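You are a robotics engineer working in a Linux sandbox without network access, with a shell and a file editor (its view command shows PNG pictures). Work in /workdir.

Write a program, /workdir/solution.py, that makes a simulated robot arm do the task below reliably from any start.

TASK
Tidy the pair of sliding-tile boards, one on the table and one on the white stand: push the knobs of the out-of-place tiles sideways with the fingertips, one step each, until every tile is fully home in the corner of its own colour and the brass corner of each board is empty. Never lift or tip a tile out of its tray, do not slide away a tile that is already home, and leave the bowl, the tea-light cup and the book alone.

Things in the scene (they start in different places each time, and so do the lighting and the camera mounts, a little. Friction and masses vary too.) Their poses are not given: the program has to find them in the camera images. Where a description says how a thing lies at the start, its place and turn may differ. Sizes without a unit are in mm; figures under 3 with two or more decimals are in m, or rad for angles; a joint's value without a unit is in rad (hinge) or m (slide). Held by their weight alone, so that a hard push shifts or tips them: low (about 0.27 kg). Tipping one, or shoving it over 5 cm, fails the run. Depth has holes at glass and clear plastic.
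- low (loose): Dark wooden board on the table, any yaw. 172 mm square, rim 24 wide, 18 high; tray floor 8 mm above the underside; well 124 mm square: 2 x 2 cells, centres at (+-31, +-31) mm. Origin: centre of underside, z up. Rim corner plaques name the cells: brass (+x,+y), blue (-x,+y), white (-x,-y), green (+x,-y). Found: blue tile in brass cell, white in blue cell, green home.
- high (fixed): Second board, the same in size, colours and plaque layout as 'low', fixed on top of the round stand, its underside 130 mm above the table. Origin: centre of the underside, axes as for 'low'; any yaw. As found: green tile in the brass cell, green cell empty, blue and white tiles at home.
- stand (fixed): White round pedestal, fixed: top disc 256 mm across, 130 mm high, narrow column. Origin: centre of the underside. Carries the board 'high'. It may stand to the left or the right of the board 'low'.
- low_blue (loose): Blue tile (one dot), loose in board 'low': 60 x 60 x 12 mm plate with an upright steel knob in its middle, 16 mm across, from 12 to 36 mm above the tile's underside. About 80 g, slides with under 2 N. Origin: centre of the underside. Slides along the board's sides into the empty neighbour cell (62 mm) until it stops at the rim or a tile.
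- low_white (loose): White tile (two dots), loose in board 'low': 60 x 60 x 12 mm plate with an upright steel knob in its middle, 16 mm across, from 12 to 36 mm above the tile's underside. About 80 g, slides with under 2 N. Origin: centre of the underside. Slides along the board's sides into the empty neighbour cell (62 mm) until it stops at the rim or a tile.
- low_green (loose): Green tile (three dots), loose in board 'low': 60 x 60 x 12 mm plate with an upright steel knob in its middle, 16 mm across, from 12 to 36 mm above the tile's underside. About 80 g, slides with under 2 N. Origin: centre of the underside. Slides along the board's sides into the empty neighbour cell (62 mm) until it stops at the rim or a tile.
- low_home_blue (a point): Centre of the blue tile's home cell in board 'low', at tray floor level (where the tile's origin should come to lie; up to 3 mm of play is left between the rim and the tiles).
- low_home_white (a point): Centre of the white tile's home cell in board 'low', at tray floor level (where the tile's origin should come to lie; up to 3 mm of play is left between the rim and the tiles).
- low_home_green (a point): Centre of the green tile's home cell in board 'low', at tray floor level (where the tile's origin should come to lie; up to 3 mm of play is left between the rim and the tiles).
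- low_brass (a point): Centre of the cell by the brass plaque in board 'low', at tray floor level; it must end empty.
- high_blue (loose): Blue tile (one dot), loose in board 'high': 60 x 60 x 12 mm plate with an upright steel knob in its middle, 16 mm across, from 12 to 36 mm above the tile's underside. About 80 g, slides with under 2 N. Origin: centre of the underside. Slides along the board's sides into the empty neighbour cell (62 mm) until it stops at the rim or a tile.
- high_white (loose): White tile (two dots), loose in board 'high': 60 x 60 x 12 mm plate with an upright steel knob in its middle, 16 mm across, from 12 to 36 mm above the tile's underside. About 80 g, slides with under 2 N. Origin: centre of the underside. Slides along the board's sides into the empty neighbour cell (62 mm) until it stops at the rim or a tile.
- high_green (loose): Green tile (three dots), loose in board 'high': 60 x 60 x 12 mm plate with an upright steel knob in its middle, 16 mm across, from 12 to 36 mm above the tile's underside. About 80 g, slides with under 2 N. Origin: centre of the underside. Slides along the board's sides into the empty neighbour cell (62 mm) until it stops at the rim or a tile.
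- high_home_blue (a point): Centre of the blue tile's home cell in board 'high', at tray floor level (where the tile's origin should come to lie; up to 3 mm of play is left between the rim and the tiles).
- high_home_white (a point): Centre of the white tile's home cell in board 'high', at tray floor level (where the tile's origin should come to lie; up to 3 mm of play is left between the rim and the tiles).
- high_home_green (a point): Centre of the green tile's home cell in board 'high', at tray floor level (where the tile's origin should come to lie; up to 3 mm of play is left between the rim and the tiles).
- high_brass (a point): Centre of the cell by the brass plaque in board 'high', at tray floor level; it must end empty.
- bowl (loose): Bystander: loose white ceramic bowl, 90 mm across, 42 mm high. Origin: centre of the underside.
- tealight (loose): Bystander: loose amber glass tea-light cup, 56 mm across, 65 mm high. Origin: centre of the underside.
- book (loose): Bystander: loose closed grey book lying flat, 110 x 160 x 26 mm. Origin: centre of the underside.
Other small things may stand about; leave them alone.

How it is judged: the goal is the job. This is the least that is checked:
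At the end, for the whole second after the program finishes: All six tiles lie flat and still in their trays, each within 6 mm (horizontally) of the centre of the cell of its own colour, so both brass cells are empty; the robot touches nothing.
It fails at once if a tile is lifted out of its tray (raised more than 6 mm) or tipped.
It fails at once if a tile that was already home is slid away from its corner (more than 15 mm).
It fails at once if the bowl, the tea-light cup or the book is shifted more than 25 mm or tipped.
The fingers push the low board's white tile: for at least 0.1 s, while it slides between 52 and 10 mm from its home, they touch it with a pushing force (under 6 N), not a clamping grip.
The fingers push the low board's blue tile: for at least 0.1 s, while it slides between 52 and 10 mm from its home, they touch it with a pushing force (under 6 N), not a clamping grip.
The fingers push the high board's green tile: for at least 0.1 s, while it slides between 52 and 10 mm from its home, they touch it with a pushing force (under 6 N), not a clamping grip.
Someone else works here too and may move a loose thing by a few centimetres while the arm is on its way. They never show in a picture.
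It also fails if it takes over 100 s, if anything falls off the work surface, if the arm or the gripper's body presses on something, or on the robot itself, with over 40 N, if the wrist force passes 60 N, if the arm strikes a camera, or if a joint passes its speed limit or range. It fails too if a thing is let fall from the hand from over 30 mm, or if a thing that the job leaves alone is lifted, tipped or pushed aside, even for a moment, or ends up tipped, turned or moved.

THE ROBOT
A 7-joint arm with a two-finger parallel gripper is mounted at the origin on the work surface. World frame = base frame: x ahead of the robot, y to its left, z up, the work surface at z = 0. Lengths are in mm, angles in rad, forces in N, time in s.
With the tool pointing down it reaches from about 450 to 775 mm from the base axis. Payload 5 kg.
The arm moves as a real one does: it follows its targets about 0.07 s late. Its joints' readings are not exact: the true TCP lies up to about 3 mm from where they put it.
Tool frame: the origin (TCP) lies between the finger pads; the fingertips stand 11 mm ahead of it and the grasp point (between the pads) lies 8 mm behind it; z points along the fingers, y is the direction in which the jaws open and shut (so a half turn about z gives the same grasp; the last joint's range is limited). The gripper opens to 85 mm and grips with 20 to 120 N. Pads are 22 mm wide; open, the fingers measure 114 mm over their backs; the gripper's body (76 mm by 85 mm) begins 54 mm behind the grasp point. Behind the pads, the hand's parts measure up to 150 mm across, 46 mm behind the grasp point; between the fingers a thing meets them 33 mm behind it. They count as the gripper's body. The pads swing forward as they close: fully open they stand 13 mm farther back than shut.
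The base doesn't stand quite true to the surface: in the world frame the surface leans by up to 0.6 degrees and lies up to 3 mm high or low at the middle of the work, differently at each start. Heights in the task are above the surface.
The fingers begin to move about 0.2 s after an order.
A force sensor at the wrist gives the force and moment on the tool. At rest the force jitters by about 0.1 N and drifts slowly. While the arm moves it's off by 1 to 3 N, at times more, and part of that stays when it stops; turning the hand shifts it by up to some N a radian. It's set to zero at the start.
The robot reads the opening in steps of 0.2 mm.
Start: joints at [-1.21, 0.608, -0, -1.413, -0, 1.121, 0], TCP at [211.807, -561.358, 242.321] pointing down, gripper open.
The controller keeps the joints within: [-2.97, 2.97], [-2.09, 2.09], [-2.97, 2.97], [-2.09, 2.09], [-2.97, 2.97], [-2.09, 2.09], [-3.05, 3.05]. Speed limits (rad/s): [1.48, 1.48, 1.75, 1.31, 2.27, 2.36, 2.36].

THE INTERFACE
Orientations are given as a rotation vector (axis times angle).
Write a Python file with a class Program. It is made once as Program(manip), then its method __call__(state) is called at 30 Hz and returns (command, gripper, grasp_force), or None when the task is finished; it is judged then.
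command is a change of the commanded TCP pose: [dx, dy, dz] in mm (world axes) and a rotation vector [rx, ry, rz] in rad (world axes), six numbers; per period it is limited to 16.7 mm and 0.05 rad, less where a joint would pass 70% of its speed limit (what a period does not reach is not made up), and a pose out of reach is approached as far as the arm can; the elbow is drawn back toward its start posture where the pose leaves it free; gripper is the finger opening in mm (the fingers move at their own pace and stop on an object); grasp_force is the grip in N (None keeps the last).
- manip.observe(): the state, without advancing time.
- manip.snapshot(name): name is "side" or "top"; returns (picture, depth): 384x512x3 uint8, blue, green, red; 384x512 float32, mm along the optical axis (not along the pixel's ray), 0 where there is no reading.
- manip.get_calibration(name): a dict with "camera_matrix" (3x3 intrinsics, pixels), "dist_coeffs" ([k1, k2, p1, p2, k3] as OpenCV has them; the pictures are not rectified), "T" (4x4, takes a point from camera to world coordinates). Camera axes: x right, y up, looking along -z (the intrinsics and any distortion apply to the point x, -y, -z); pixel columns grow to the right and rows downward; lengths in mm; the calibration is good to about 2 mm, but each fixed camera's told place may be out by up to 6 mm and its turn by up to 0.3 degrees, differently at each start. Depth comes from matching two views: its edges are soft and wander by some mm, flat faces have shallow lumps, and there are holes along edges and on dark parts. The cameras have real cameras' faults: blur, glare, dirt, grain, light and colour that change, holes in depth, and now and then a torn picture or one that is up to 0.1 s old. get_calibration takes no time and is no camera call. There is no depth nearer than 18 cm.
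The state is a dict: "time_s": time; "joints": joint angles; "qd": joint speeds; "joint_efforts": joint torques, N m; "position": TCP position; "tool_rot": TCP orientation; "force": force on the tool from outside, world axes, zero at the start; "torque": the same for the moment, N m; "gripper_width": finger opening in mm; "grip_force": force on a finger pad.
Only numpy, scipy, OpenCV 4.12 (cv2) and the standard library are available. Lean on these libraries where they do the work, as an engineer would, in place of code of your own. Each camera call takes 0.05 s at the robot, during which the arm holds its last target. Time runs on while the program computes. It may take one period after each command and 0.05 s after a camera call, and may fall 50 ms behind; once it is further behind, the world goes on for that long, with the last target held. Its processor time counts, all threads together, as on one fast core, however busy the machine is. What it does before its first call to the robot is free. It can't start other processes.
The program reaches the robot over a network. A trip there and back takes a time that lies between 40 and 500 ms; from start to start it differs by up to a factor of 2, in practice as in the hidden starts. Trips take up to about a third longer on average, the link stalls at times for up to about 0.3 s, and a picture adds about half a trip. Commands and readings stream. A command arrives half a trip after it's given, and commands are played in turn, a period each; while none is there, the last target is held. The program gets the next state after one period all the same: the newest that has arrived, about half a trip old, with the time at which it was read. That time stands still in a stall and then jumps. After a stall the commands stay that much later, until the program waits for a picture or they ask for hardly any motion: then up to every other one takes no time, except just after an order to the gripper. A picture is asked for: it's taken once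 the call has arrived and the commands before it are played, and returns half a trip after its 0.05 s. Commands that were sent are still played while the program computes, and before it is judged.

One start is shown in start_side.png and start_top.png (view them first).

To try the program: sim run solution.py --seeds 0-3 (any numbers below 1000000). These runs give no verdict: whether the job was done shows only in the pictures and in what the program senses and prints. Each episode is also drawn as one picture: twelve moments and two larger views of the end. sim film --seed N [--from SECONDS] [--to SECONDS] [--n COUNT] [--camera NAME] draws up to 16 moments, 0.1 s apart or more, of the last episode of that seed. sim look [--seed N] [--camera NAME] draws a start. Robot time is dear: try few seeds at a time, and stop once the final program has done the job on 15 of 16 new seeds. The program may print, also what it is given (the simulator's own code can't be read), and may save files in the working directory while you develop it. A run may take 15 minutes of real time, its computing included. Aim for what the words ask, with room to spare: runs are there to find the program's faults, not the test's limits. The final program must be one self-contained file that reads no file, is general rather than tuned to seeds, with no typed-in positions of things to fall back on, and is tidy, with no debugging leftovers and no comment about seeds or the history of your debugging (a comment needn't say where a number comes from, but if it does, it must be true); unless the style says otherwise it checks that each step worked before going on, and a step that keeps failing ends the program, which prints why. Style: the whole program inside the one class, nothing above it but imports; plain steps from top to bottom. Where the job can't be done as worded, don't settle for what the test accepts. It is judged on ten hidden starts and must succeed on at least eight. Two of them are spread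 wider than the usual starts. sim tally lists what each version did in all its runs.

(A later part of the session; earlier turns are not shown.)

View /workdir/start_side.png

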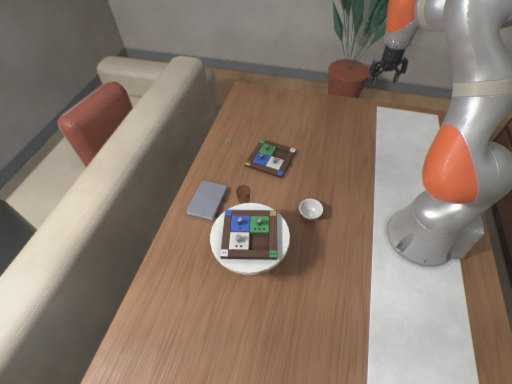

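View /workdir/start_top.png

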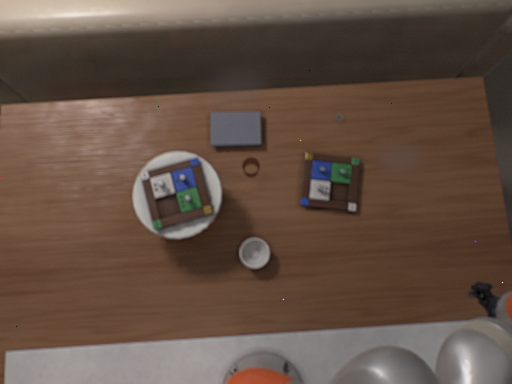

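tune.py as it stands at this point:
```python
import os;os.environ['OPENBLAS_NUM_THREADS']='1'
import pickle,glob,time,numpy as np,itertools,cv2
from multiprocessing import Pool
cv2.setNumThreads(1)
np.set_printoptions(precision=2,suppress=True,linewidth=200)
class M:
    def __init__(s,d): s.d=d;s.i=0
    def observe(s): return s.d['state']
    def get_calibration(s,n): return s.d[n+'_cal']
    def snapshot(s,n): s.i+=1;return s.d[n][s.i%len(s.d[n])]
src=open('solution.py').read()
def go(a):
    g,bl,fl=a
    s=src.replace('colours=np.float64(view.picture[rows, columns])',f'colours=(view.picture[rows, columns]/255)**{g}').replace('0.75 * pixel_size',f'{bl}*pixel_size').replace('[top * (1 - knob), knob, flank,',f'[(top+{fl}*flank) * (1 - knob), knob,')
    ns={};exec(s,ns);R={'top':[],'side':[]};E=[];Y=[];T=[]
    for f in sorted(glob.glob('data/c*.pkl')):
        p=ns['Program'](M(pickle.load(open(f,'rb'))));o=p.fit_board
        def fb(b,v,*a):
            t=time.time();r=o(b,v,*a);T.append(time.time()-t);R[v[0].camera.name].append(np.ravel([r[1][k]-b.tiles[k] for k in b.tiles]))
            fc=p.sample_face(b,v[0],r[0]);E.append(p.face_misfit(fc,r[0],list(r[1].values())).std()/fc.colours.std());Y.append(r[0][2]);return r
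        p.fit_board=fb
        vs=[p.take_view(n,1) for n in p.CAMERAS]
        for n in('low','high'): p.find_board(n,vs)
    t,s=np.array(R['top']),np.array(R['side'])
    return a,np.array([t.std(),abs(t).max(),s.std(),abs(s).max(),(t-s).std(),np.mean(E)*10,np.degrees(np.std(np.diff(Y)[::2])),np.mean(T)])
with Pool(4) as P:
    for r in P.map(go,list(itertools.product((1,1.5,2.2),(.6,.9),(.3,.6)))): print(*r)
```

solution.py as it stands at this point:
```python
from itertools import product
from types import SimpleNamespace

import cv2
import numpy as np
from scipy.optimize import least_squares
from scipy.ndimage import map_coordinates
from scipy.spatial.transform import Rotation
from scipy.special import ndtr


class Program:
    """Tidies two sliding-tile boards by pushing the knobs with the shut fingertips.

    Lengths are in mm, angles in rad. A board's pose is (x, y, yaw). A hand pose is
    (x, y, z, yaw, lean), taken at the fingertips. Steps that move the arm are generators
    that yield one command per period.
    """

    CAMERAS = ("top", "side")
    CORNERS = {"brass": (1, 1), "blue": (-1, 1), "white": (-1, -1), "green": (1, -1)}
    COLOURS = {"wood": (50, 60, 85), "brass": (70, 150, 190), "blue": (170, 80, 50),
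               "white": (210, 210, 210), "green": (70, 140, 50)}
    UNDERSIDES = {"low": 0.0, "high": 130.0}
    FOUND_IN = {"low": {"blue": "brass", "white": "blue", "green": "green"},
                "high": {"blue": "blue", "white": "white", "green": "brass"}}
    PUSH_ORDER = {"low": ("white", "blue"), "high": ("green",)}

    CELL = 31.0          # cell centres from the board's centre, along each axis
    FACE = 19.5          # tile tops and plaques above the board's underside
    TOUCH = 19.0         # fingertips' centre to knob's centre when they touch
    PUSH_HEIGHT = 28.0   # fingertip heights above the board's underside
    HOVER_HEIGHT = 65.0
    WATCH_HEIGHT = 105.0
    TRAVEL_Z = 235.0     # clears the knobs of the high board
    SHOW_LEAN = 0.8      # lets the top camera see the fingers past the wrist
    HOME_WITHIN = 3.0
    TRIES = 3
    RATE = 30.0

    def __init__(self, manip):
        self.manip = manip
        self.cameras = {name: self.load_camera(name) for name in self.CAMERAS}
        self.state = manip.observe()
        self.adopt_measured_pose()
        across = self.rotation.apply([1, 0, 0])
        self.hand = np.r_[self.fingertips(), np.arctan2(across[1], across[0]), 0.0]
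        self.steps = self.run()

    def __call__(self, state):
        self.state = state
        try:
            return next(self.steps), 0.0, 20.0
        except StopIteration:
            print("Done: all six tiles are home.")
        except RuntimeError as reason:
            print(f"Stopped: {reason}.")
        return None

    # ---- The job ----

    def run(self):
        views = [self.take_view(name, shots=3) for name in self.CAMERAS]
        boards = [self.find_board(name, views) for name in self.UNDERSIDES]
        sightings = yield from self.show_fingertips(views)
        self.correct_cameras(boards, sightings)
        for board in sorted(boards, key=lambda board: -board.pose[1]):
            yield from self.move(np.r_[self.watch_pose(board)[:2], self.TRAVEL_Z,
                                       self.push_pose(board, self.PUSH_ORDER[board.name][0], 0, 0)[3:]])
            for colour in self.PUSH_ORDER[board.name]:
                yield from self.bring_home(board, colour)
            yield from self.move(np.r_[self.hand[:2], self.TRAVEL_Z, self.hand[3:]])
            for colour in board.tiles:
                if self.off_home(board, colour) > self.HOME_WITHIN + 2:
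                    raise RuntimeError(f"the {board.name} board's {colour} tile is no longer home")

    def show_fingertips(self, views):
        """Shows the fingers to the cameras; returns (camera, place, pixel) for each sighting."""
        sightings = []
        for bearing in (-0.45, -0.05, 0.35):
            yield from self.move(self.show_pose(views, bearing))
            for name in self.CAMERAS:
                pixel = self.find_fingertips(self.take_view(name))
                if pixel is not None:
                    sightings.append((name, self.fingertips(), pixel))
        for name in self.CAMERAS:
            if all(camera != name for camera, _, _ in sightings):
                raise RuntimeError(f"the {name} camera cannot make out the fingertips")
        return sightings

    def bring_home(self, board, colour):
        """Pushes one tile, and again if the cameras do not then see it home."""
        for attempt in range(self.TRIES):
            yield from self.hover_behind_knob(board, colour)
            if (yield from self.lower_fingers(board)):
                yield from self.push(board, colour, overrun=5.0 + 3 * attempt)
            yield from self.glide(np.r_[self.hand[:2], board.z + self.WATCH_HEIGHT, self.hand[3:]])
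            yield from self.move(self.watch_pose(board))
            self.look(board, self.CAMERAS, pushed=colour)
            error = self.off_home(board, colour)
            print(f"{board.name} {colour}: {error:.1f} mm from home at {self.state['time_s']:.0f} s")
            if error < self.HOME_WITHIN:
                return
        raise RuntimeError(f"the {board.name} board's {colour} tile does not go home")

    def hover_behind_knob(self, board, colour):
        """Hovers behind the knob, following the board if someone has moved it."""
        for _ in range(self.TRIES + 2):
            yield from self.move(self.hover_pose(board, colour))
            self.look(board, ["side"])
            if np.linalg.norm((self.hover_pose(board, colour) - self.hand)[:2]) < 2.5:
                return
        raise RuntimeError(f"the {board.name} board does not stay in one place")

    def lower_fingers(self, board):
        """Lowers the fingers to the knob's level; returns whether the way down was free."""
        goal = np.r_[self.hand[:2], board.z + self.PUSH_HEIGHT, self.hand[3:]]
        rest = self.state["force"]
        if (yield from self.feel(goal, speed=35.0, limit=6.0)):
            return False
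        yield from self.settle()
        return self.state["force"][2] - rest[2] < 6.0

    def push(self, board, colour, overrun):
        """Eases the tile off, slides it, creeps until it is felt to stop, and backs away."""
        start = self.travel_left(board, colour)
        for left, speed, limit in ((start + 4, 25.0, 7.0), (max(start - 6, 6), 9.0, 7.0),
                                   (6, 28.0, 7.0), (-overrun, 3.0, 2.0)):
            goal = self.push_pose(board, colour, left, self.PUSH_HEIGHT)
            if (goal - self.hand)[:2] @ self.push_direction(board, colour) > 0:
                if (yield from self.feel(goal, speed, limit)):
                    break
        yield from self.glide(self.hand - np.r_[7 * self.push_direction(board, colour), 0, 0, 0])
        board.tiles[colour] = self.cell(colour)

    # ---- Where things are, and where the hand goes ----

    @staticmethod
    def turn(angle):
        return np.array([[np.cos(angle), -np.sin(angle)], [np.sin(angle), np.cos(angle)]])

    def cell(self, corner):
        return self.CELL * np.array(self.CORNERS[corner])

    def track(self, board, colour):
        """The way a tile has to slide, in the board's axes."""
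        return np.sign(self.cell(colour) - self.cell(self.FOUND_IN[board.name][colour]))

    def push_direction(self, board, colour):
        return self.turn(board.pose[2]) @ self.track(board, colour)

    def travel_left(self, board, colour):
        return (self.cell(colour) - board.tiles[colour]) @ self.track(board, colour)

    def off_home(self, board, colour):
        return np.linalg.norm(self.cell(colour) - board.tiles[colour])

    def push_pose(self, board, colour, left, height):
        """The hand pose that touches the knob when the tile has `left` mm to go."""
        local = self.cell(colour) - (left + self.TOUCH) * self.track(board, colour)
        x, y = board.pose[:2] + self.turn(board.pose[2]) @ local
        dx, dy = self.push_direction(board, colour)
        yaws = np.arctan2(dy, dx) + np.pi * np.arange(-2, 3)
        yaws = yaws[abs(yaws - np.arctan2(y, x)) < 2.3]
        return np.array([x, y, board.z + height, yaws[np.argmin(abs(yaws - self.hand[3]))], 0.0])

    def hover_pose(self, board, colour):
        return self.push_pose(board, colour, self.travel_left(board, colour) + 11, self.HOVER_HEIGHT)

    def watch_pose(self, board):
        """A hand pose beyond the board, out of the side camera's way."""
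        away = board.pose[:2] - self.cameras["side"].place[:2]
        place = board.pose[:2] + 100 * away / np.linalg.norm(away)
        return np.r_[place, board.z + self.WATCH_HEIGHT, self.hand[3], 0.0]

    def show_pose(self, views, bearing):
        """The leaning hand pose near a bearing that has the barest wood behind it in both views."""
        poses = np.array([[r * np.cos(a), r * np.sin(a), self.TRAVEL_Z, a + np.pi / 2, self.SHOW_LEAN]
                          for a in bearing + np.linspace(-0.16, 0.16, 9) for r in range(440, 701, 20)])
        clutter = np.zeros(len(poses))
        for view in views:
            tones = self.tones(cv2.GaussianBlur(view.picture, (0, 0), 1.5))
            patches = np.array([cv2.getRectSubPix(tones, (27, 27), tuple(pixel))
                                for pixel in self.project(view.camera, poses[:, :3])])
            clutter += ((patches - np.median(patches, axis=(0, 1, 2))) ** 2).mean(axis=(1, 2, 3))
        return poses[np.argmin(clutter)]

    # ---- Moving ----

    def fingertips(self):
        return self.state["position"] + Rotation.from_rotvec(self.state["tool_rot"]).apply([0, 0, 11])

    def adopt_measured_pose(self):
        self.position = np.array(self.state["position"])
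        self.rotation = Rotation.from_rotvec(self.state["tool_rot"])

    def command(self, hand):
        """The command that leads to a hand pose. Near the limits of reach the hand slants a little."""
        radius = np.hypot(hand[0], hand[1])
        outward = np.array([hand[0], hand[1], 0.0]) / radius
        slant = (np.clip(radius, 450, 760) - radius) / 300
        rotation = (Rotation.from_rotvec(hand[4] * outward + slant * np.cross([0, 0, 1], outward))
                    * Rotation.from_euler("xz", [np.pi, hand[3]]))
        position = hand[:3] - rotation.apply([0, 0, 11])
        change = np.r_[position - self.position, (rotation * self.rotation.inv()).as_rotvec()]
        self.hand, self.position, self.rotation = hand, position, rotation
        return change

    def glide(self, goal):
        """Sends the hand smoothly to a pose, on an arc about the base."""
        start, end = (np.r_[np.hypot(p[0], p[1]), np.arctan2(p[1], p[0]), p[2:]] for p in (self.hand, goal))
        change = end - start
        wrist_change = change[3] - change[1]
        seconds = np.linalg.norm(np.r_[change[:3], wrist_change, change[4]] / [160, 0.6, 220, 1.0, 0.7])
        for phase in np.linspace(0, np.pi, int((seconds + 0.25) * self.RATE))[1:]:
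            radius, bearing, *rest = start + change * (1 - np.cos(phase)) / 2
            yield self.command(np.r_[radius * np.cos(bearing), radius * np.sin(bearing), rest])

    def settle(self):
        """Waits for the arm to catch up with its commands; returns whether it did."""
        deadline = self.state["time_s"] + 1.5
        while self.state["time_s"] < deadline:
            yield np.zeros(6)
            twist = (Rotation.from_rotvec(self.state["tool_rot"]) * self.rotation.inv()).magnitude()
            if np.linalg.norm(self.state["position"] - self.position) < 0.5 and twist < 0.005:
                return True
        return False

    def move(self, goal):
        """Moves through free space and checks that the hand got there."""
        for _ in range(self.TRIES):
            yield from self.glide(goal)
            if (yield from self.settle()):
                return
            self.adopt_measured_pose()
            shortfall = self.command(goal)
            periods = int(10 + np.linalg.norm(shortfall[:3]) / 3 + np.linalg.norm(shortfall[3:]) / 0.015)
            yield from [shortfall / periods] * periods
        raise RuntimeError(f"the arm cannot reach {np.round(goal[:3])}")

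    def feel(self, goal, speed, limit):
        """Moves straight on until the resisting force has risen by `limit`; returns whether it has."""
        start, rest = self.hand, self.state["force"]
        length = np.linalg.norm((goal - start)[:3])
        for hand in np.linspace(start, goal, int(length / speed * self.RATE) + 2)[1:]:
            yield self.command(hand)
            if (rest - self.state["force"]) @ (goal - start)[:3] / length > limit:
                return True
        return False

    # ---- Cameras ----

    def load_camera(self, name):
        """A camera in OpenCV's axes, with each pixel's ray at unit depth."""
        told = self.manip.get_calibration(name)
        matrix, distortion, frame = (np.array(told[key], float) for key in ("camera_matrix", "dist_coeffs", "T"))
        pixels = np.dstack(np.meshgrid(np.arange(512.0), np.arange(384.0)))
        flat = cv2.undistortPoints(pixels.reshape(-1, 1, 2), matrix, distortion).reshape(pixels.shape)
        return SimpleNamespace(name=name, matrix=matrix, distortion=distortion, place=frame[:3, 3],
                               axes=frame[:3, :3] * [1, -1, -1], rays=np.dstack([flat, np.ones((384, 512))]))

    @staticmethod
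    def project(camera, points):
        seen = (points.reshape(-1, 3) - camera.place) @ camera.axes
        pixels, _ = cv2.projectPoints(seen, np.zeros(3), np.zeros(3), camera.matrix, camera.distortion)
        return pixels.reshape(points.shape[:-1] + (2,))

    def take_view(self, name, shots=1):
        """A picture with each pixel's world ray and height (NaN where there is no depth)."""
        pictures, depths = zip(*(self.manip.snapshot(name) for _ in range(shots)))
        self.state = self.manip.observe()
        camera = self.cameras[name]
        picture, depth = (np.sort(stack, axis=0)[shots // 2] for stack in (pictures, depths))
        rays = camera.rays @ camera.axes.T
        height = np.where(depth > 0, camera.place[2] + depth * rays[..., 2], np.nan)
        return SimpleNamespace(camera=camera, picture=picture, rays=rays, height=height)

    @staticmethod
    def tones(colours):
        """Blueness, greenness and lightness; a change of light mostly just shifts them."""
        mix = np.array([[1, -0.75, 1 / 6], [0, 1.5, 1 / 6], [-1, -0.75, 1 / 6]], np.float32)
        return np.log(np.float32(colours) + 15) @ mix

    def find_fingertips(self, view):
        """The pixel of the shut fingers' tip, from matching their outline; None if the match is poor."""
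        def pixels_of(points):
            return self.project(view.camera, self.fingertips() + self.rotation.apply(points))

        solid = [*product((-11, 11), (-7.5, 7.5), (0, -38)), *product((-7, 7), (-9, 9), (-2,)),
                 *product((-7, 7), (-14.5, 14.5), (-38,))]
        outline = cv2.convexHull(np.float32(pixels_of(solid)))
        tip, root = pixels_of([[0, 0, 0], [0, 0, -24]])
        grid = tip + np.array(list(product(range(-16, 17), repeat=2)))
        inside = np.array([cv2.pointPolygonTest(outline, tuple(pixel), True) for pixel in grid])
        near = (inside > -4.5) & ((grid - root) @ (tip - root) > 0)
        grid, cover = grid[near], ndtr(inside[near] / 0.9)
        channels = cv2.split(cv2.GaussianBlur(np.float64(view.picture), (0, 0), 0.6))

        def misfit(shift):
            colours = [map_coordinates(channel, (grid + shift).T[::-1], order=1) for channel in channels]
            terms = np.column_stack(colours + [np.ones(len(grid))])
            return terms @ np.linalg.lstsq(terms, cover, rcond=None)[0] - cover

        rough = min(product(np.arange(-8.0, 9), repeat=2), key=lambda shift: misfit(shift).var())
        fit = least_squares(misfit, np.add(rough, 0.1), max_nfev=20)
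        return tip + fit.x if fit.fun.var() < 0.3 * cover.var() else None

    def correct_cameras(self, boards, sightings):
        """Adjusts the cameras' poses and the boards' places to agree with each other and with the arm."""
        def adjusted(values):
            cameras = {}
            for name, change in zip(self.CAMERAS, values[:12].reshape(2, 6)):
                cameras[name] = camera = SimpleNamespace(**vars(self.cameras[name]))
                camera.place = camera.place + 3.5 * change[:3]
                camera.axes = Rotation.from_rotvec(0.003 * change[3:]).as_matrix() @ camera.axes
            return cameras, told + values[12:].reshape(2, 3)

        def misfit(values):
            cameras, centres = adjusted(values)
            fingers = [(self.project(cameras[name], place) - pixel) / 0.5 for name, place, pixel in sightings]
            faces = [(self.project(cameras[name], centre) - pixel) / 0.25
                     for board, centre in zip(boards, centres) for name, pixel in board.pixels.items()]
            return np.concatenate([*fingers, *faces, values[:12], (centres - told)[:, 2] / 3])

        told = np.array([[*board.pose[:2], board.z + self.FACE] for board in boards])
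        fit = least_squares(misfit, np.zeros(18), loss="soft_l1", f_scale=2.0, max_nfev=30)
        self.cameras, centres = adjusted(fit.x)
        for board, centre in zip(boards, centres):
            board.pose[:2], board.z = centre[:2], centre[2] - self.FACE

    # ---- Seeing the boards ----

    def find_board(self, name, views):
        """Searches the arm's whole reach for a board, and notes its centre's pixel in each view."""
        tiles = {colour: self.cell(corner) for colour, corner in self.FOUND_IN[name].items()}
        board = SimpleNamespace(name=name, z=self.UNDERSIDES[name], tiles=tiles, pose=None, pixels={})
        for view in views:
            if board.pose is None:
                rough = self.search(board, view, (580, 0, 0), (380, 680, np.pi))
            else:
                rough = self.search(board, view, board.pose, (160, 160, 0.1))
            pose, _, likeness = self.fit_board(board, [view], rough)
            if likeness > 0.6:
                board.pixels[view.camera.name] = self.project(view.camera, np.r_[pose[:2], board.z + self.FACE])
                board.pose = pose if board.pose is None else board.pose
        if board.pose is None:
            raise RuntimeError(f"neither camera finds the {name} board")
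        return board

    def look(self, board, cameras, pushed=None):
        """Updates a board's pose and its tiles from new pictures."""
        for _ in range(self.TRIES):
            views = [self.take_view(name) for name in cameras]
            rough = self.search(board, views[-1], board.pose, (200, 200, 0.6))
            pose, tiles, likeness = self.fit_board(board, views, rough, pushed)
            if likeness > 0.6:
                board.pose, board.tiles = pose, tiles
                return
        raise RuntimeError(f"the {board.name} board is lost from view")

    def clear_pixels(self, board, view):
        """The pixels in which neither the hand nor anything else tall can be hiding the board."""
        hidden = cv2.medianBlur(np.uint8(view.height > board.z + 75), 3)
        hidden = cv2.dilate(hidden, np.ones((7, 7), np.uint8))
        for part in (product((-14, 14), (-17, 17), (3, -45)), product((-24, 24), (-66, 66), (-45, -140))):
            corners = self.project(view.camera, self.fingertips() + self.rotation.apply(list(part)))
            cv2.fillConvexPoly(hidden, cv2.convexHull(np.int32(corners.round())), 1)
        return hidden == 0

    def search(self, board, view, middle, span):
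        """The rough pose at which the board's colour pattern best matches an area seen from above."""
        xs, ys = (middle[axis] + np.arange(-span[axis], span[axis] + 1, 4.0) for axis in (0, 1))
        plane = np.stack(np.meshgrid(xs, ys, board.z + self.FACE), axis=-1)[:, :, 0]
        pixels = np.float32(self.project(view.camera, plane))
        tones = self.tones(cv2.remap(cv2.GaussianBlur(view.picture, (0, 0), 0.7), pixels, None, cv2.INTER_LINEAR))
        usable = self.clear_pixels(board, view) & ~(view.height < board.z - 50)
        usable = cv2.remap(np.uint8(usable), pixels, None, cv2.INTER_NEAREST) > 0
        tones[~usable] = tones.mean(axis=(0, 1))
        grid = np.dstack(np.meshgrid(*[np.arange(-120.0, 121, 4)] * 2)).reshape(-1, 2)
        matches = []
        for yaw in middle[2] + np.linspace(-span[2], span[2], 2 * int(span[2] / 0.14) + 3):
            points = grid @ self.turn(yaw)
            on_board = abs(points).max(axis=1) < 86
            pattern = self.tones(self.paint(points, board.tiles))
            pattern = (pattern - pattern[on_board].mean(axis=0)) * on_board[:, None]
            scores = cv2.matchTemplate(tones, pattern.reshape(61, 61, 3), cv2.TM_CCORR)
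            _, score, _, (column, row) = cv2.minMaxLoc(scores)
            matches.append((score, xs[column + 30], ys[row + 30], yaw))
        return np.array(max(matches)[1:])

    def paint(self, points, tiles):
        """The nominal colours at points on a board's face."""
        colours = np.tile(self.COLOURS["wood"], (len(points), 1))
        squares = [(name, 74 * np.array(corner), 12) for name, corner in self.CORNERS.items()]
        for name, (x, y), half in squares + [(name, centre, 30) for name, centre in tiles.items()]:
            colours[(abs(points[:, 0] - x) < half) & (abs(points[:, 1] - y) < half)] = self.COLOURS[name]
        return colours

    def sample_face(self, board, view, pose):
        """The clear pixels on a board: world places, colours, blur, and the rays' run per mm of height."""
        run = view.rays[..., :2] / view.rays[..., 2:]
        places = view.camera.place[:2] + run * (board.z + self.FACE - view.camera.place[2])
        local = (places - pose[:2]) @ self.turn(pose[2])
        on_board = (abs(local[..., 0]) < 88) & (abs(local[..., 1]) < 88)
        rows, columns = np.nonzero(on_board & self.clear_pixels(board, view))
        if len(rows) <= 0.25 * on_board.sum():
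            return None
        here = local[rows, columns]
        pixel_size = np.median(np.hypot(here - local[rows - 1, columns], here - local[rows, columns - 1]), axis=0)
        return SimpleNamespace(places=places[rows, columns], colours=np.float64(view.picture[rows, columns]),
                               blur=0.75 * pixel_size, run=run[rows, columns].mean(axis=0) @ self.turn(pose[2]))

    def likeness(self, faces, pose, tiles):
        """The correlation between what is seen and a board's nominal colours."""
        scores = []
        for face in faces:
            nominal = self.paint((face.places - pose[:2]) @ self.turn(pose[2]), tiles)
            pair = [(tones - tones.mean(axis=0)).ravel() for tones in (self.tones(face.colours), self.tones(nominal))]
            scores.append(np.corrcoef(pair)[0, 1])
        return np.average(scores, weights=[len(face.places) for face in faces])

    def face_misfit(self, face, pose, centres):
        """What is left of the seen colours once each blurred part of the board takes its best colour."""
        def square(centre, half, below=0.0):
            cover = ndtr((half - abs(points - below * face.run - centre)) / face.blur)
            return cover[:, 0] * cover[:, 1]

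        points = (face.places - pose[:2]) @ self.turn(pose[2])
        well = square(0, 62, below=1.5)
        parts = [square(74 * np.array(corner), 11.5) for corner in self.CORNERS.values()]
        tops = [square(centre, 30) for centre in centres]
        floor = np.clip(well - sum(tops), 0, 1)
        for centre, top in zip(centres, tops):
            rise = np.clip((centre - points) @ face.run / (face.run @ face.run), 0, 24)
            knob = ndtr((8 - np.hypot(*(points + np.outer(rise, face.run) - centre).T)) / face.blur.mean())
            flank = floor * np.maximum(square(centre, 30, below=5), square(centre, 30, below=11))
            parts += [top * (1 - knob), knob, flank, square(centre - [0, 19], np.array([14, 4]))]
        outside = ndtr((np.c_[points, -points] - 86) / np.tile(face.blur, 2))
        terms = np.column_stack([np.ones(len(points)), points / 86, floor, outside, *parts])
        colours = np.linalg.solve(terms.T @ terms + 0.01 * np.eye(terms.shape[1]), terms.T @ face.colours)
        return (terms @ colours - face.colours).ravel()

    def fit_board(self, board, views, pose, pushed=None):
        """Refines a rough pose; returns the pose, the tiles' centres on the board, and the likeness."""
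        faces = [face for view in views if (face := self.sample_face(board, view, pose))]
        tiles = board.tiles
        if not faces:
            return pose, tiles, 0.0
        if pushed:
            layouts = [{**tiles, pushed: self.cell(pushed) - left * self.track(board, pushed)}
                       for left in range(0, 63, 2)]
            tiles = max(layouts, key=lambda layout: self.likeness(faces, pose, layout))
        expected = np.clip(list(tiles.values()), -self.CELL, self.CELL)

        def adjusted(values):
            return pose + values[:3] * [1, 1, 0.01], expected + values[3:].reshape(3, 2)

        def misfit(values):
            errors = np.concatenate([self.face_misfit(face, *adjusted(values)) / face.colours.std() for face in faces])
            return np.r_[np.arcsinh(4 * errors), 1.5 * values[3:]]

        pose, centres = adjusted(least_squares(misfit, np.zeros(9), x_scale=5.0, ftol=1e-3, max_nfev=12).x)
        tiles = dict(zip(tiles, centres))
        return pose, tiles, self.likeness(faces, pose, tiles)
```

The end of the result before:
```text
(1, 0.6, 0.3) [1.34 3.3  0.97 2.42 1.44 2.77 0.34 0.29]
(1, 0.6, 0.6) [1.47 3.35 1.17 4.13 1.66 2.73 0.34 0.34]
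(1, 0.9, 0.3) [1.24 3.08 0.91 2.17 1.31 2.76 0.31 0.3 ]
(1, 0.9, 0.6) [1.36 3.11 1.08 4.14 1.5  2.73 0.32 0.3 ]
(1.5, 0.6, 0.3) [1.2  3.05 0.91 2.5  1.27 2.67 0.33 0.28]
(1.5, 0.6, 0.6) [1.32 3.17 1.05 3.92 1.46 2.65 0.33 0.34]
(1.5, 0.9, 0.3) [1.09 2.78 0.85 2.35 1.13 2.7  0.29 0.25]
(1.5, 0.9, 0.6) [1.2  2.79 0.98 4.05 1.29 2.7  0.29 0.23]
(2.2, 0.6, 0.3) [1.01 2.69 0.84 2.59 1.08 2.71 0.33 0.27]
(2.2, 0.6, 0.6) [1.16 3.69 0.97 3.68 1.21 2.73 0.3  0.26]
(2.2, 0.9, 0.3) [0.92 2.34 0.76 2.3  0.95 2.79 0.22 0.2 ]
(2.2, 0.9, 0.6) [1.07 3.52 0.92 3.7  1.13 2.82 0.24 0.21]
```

```bash
cd /workdir; python3 - <<'E'
s=open('tune.py').read()
s=s.replace("g,bl,fl=a","g,bl,fl,h,ph,pz=a").replace("    ns={};","    s=s.replace('square(centre, 30) for',f'square(centre, {h}) for').replace('corner), 11.5)',f'corner), {ph},{pz})')\n    ns={{}};".replace('{{}}','{}')).replace("(1,1.5,2.2),(.6,.9),(.3,.6)","(2.2,),(.8,),(0,.15,.3),(30,30.7),(11,12),(0,1.5)")
open('tune2.py','w').write(s)
E
python3 tune2.py
```

```text
(2.2, 0.8, 0, 30, 11, 0) [0.85 2.49 0.87 4.5  0.9  2.77 0.26 0.24]
(2.2, 0.8, 0, 30, 11, 1.5) [0.82 2.46 0.97 5.38 0.88 2.79 0.27 0.23]
(2.2, 0.8, 0, 30, 12, 0) [0.86 2.41 0.87 4.38 0.95 2.77 0.3  0.21]
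(2.2, 0.8, 0, 30, 12, 1.5) [0.83 2.38 0.99 5.17 0.96 2.78 0.31 0.21]
(2.2, 0.8, 0, 30.7, 11, 0) [0.9  2.5  0.89 4.15 0.99 2.81 0.26 0.29]
(2.2, 0.8, 0, 30.7, 11, 1.5) [0.87 2.47 0.91 5.04 0.9  2.84 0.26 0.27]
(2.2, 0.8, 0, 30.7, 12, 0) [0.9  2.42 0.91 4.11 1.06 2.82 0.31 0.27]
(2.2, 0.8, 0, 30.7, 12, 1.5) [0.87 2.38 0.95 4.93 0.99 2.84 0.31 0.21]
(2.2, 0.8, 0.15, 30, 11, 0) [0.9  2.5  0.79 3.04 0.91 2.75 0.26 0.2 ]
(2.2, 0.8, 0.15, 30, 11, 1.5) [0.86 2.47 0.82 3.9  0.82 2.77 0.26 0.2 ]
(2.2, 0.8, 0.15, 30, 12, 0) [0.91 2.42 0.78 3.04 0.95 2.75 0.29 0.21]
(2.2, 0.8, 0.15, 30, 12, 1.5) [0.87 2.38 0.83 3.84 0.91 2.77 0.3  0.23]
(2.2, 0.8, 0.15, 30.7, 11, 0) [0.91 2.52 0.81 2.91 0.98 2.83 0.26 0.23]
(2.2, 0.8, 0.15, 30.7, 11, 1.5) [0.88 2.49 0.79 3.81 0.86 2.85 0.26 0.26]
(2.2, 0.8, 0.15, 30.7, 12, 0) [0.92 2.43 0.8  2.9  1.01 2.83 0.29 0.21]
(2.2, 0.8, 0.15, 30.7, 12, 1.5) [0.89 2.4  0.81 3.73 0.94 2.85 0.3  0.22]
(2.2, 0.8, 0.3, 30, 11, 0) [0.96 2.52 0.79 2.54 0.98 2.76 0.25 0.24]
(2.2, 0.8, 0.3, 30, 11, 1.5) [0.92 2.49 0.74 2.75 0.84 2.78 0.25 0.26]
(2.2, 0.8, 0.3, 30, 12, 0) [0.96 2.43 0.76 2.23 1.   2.76 0.28 0.24]
(2.2, 0.8, 0.3, 30, 12, 1.5) [0.92 2.4  0.74 2.68 0.91 2.77 0.29 0.24]
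(2.2, 0.8, 0.3, 30.7, 11, 0) [0.93 2.54 0.79 2.53 0.98 2.84 0.26 0.24]
(2.2, 0.8, 0.3, 30.7, 11, 1.5) [0.89 2.51 0.72 2.87 0.85 2.86 0.26 0.28]
(2.2, 0.8, 0.3, 30.7, 12, 0) [0.93 2.45 0.77 2.21 1.   2.84 0.28 0.23]
(2.2, 0.8, 0.3, 30.7, 12, 1.5) [0.89 2.42 0.73 2.77 0.89 2.86 0.29 0.24]
```

```bash
cd /workdir; python3 - <<'E'
s=open('solution.py').read()
s=s.replace('colours=np.float64(view.picture[rows, columns]),','colours=view.picture[rows, columns],\n                               light=(view.picture[rows, columns] / 255) ** 2.2,').replace('0.75 * pixel_size','0.85 * pixel_size').replace('[top * (1 - knob), knob, flank,','[(top + 0.3 * flank) * (1 - knob), knob,').replace('corner), 11.5)','corner), 11.5, below=0.7)')
s=s.replace('terms.T @ face.colours','terms.T @ face.light').replace('colours - face.colours','colours - face.light').replace('face.colours.std()','face.light.std()')
s=s.replace("if fit.fun.var() < 0.3 * cover.var() else","if fit.fun.var() < 0.3 * cover.var() and abs(fit.x).max() < 8 else")
open('solution.py','w').write(s)
E
cat > logtail.py <<'E'

import pickle,time
np.set_printoptions(precision=1,suppress=True,linewidth=200)
Base=Program
class Program(Base):
    def __init__(s,m):
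        s.L=[];s.V=[];s.key=int(m.get_calibration('top')['T'][0][3]*1000);print('key',s.key);s.tag=0;super().__init__(m)
    def __call__(s,st):
        r=super().__call__(st);s.L.append((st,s.position.copy(),s.tag))
        if r is None:
            q=np.array([l[0]['joints'] for l in s.L]);print('qmax*10',abs(q).max(0)*10)
            pickle.dump((s.L,s.V),open(f'/workdir/data/r{s.key}.pkl','wb'))
        return r
    def take_view(s,n,shots=1):
        v=super().take_view(n,shots);s.V.append((n,v.picture,v.height.astype('f2'),s.state,v.camera.place,v.camera.axes));return v
    def find_fingertips(s,v):
        x=super().find_fingertips(v);print(' tip',v.camera.name,s.fingertips(),None if x is None else x-s.project(v.camera,s.fingertips()));return x
    def correct_cameras(s,bs,si):
        super().correct_cameras(bs,si);print(' cal %.1f'%s.state['time_s'],[(b.pose[:2],round(float(b.z),1)) for b in bs])
    def fit_board(s,b,v,*a):
        r=super().fit_board(b,v,*a);print(' %.1f'%s.state['time_s'],b.name,[x.camera.name for x in v],r[0]*[1,1,57.3],np.ravel([r[1][k]-s.cell(k) for k in b.tiles]),'%.2f'%r[2]);return r
    def push(s,b,c,*a,**k):
        s.cur=(b,c);s.tag=(b.name,c,s.push_direction(b,c),s.push_pose(b,c,0,28),s.state['time_s']);r=yield from super().push(b,c,*a,**k);s.tag=0;return r
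    def feel(s,g,speed,limit,*a):
        r=yield from super().feel(g,speed,limit,*a)
        if r or speed<5: print('  feel',speed,r,'left %.1f'%((s.tag[3]-s.hand)[:2]@s.tag[2]) if s.tag else s.hand)
        return r
E
cat > plot.py <<'E'
import pickle,sys,glob,os,cv2,numpy as np
rows=[]
for f in sorted(glob.glob('data/r*.pkl'),key=os.path.getmtime)[-int(sys.argv[1]):]:
    L,V=pickle.load(open(f,'rb'));G={}
    for st,p,t in L:
        if t: G.setdefault(t[4],[]).append((st,t))
    row=np.full((300,1800,3),255,'u1')
    for i,g in enumerate(list(G.values())[:4]):
        t=g[0][1];d=t[2];F=np.array([s['force'] for s,_ in g]);F=F-F[0];x=np.array([(s['position'][:2]-t[3][:2])@d for s,_ in g])
        im=row[:,i*450:i*450+450];X=(x+76)*5
        for k in range(-4,12,2): cv2.line(im,(0,220-k*18),(440,220-k*18),(0,0,0) if k==0 else (220,220,220))
        for k in(-62,-52,-10,0): cv2.line(im,((k+76)*5,0),((k+76)*5,299),(200,200,200))
        for y,c in((F[:,:2]@[-d[1],d[0]],(0,160,0)),(F[:,2],(255,0,0)),(-F[:,:2]@d,(0,0,255))): cv2.polylines(im,[np.int32(np.c_[X,220-y*18])],False,c)
        cv2.putText(im,f'{f[5:12]} {t[0]} {t[1]} max {abs(F).max():.1f}',(5,15),0,.5,(0,0,0))
    rows.append(row)
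cv2.imwrite('pics/f.png',np.vstack(rows))
E
cat solution.py logtail.py > dbg.py; sim run dbg.py --seeds 0-1; python3 plot.py 2
```

View /workdir/pics/f.png

```text
seed 0: ran (62.22 s, 2.83 s of it while the program computed)
  peaks (forces smoothed over 0.04 s; joint_speed as a share of its limit): {'wrist_N': 12.09, 'joint_speed': 0.63}
  printed:
    key 282423
     2.6 low ['top'] [ 623.9 -259.7   82.2] [61.6  0.4 -0.7 61.9  0.6 -0.4] 0.90
     2.6 low ['side'] [ 616.5 -253.9   82.4] [60.6  0.4 -1.  62.3 -0.5  0.3] 0.88
     2.6 high ['top'] [615.6 147.8 -45.8] [-0.6  1.  -0.6  0.3 -0.  63.5] 0.85
     2.6 high ['side'] [606.8 148.4 -45.3] [-0.2 -0.2  0.2 -0.   0.1 62.2] 0.89
     tip top [ 377.  -263.5  235. ] [ 0.1 -0.1]
     tip side [ 377.  -263.5  235. ] [0.7 1.1]
     tip top [ 689.9 -118.4  235. ] [ 0.4 -1.3]
     tip side [ 689.9 -118.4  235. ] [0.9 1.8]
     tip top [443.9 182.5 235. ] [ 0.1 -1.9]
     tip side [444.  182.5 235. ] [1.2 0.1]
     cal 14.3 [(array([ 621.2, -258.6]), -0.4), (array([610.9, 147.9]), 131.9)]
     18.4 high ['side'] [610.6 147.4 -45.6] [-0.6  0.1 -0.   0.4  0.8 62.9] 0.89
      feel 3.0 True left -2.2
     28.8 high ['top', 'side'] [610.3 147.7 -45.6] [-0.   0.9  0.7  0.1  1.   0.3] 0.86
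    high green: 1.0 mm from home at 29 s
     33.7 low ['side'] [ 621.4 -258.9   82.2] [61.6  0.8 -1.2 62.7  0.   0.5] 0.88
      feel 3.0 False left -5.0
     44.8 low ['top', 'side'] [ 623.4 -258.8   83. ] [61.5  0.6 -1.6 -0.9  0.2 -0. ] 0.88
    low white: 1.9 mm from home at 45 s
     47.9 low ['side'] [ 623.1 -258.7   82.7] [61.   0.2  0.3  0.1 -0.4  0.6] 0.88
      feel 3.0 False left -5.0
     59.2 low ['top', 'side'] [ 623.4 -259.5   83. ] [-0.3  1.5 -1.4 -0.8  0.6  0.1] 0.87
    low blue: 1.5 mm from home at 59 s
    Done: all six tiles are home.
    qmax*10 [15.5 10.8  6.8 17.9  4.6 14.3 21.4]
seed 1: ran (20.34 s, 2.29 s of it while the program computed)
  peaks (forces smoothed over 0.04 s; joint_speed as a share of its limit): {'wrist_N': 3.24, 'joint_speed': 0.56}
  printed:
    key 276249
     2.3 low ['top'] [470.6 156.3 -32.8] [62.8  0.5 -0.9 62.2  1.3  1.5] 0.90
     2.3 low ['side'] [476.2 146.5 -32.6] [62.5  0.5 -0.8 63.   1.2  1. ] 0.89
     2.3 high ['top'] [ 458.4 -344.2  100.4] [-0.8 -0.5 -0.2 -1.  -1.  59.6] 0.88
     2.3 high ['side'] [ 465.8 -354.1  100.4] [-0.7  1.2 -1.7  0.7 -0.2 61.9] 0.84
     tip top [ 421.6 -125.8  235. ] [-1.6  3.4]
     tip side [ 421.6 -125.8  235. ] [ 1.1 -0.1]
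     tip top [ 611.1 -104.9  235. ] [-1.7  3. ]
     tip side [ 611.1 -104.9  235. ] [ 0.9 -1. ]
     tip top [593.5 331.9 235. ] [-2.2  2.5]
     tip side [593.5 331.9 235. ] [ 0.6 -1.5]
     cal 13.1 [(array([478.4, 150.5]), 0.2), (array([ 467.7, -349.8]), 129.4)]
     17.6 low ['side'] [502.3 159.6 -18.1] [61.   7.2 -0.7 60.7 -0.  -0. ] 0.58
     18.2 low ['side'] [502.6 159.6 -18. ] [61.1  5.8 -0.8 61.  -0.  -0. ] 0.58
     18.7 low ['side'] [501.5 159.1 -18.6] [61.2  6.6 -0.6 60.6 -0.  -0. ] 0.59
    Stopped: the low board is lost from view.
    qmax*10 [13.3 10.3  7.4 18.2  4.1 13.8 21.2]
seed 0 drawn, picture: /workdir/pics/film_10_0.png
seed 1 drawn, picture: /workdir/pics/film_10_1.png
2 run
```

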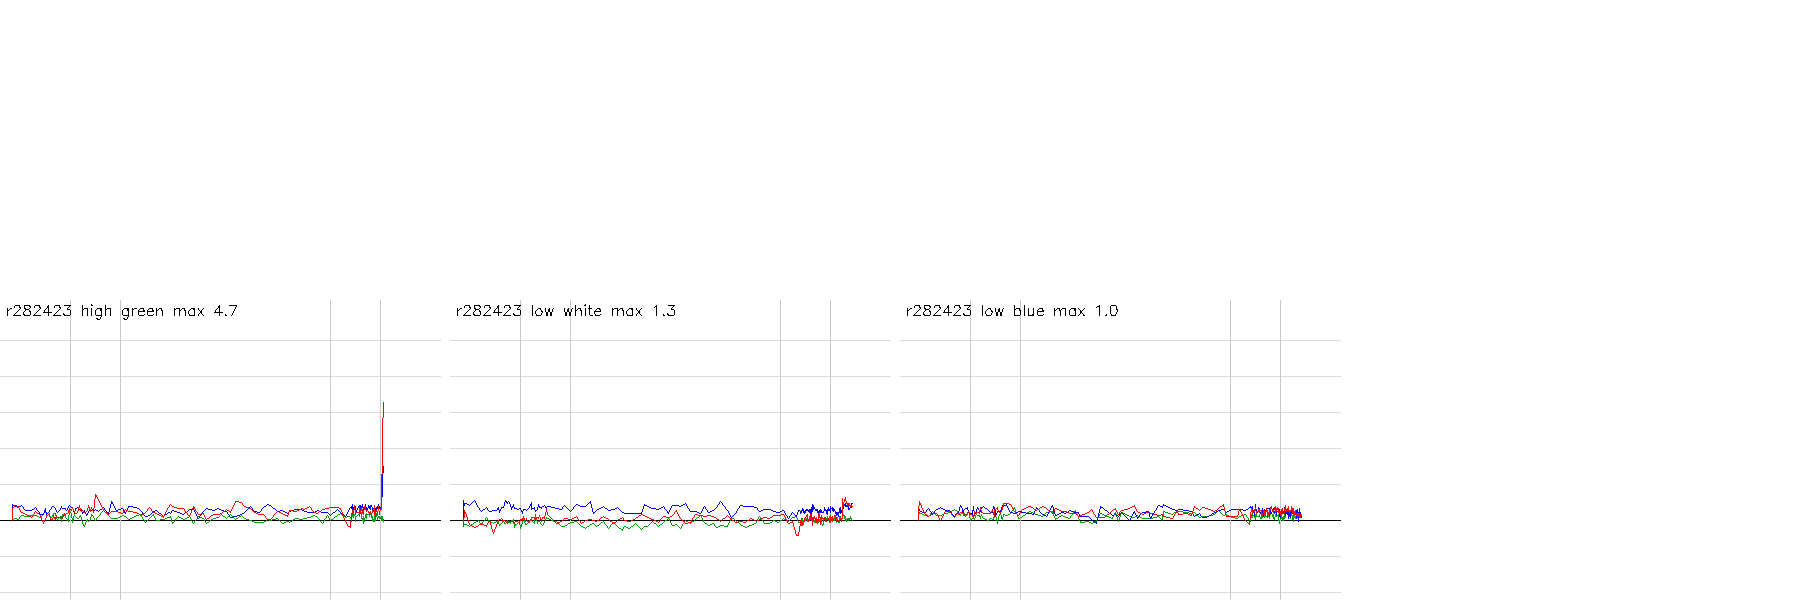

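```bash
cd /workdir; cat > rep.py <<'E'
import pickle,numpy as np,cv2,glob
from types import SimpleNamespace as NS
from solution import Program
np.set_printoptions(precision=2,suppress=True,linewidth=200)
C=pickle.load(open('data/c276249.pkl','rb'))
class M:
    def observe(s): return C['state']
    def get_calibration(s,n): return C[n+'_cal']
p=Program(M())
def view(v):
    n,pic,h,st,pl,ax=v;c=p.cameras[n];c.place,c.axes=pl,ax;p.state=st;p.adopt_measured_pose()
    return NS(camera=c,picture=pic,height=h.astype('f4'),rays=c.rays@ax.T)
def crop(b,v):
    u,w=p.project(v.camera,np.r_[b.pose[:2],b.z+20]);A=np.array([[3,0,225-3*u],[0,3,225-3*w]])
    m=v.picture.copy();m[~p.clear_pixels(b,v),2]=255
    return np.hstack([cv2.warpAffine(i,A,(450,450),flags=cv2.INTER_CUBIC) for i in(v.picture,m)])
if __name__=='__main__':
    V=pickle.load(open('data/r276249.pkl','rb'))[1];W=pickle.load(open('data/r282423.pkl','rb'))[1]
    lo=NS(pose=[621,-258],z=0);hi=NS(pose=[610,148],z=130)
    o=[crop(NS(pose=[478,150],z=0),view(V[-1]))]+[crop(hi,view(v)) for v in W[8:11]]+[crop(lo,view(v)) for v in W[11:15]]
    cv2.imwrite('pics/c.png',np.vstack([np.hstack(o[i:i+2]) for i in range(0,8,2)]))
E
python3 rep.py
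```

View /workdir/pics/c.png

View /workdir/pics/film_10_0.png

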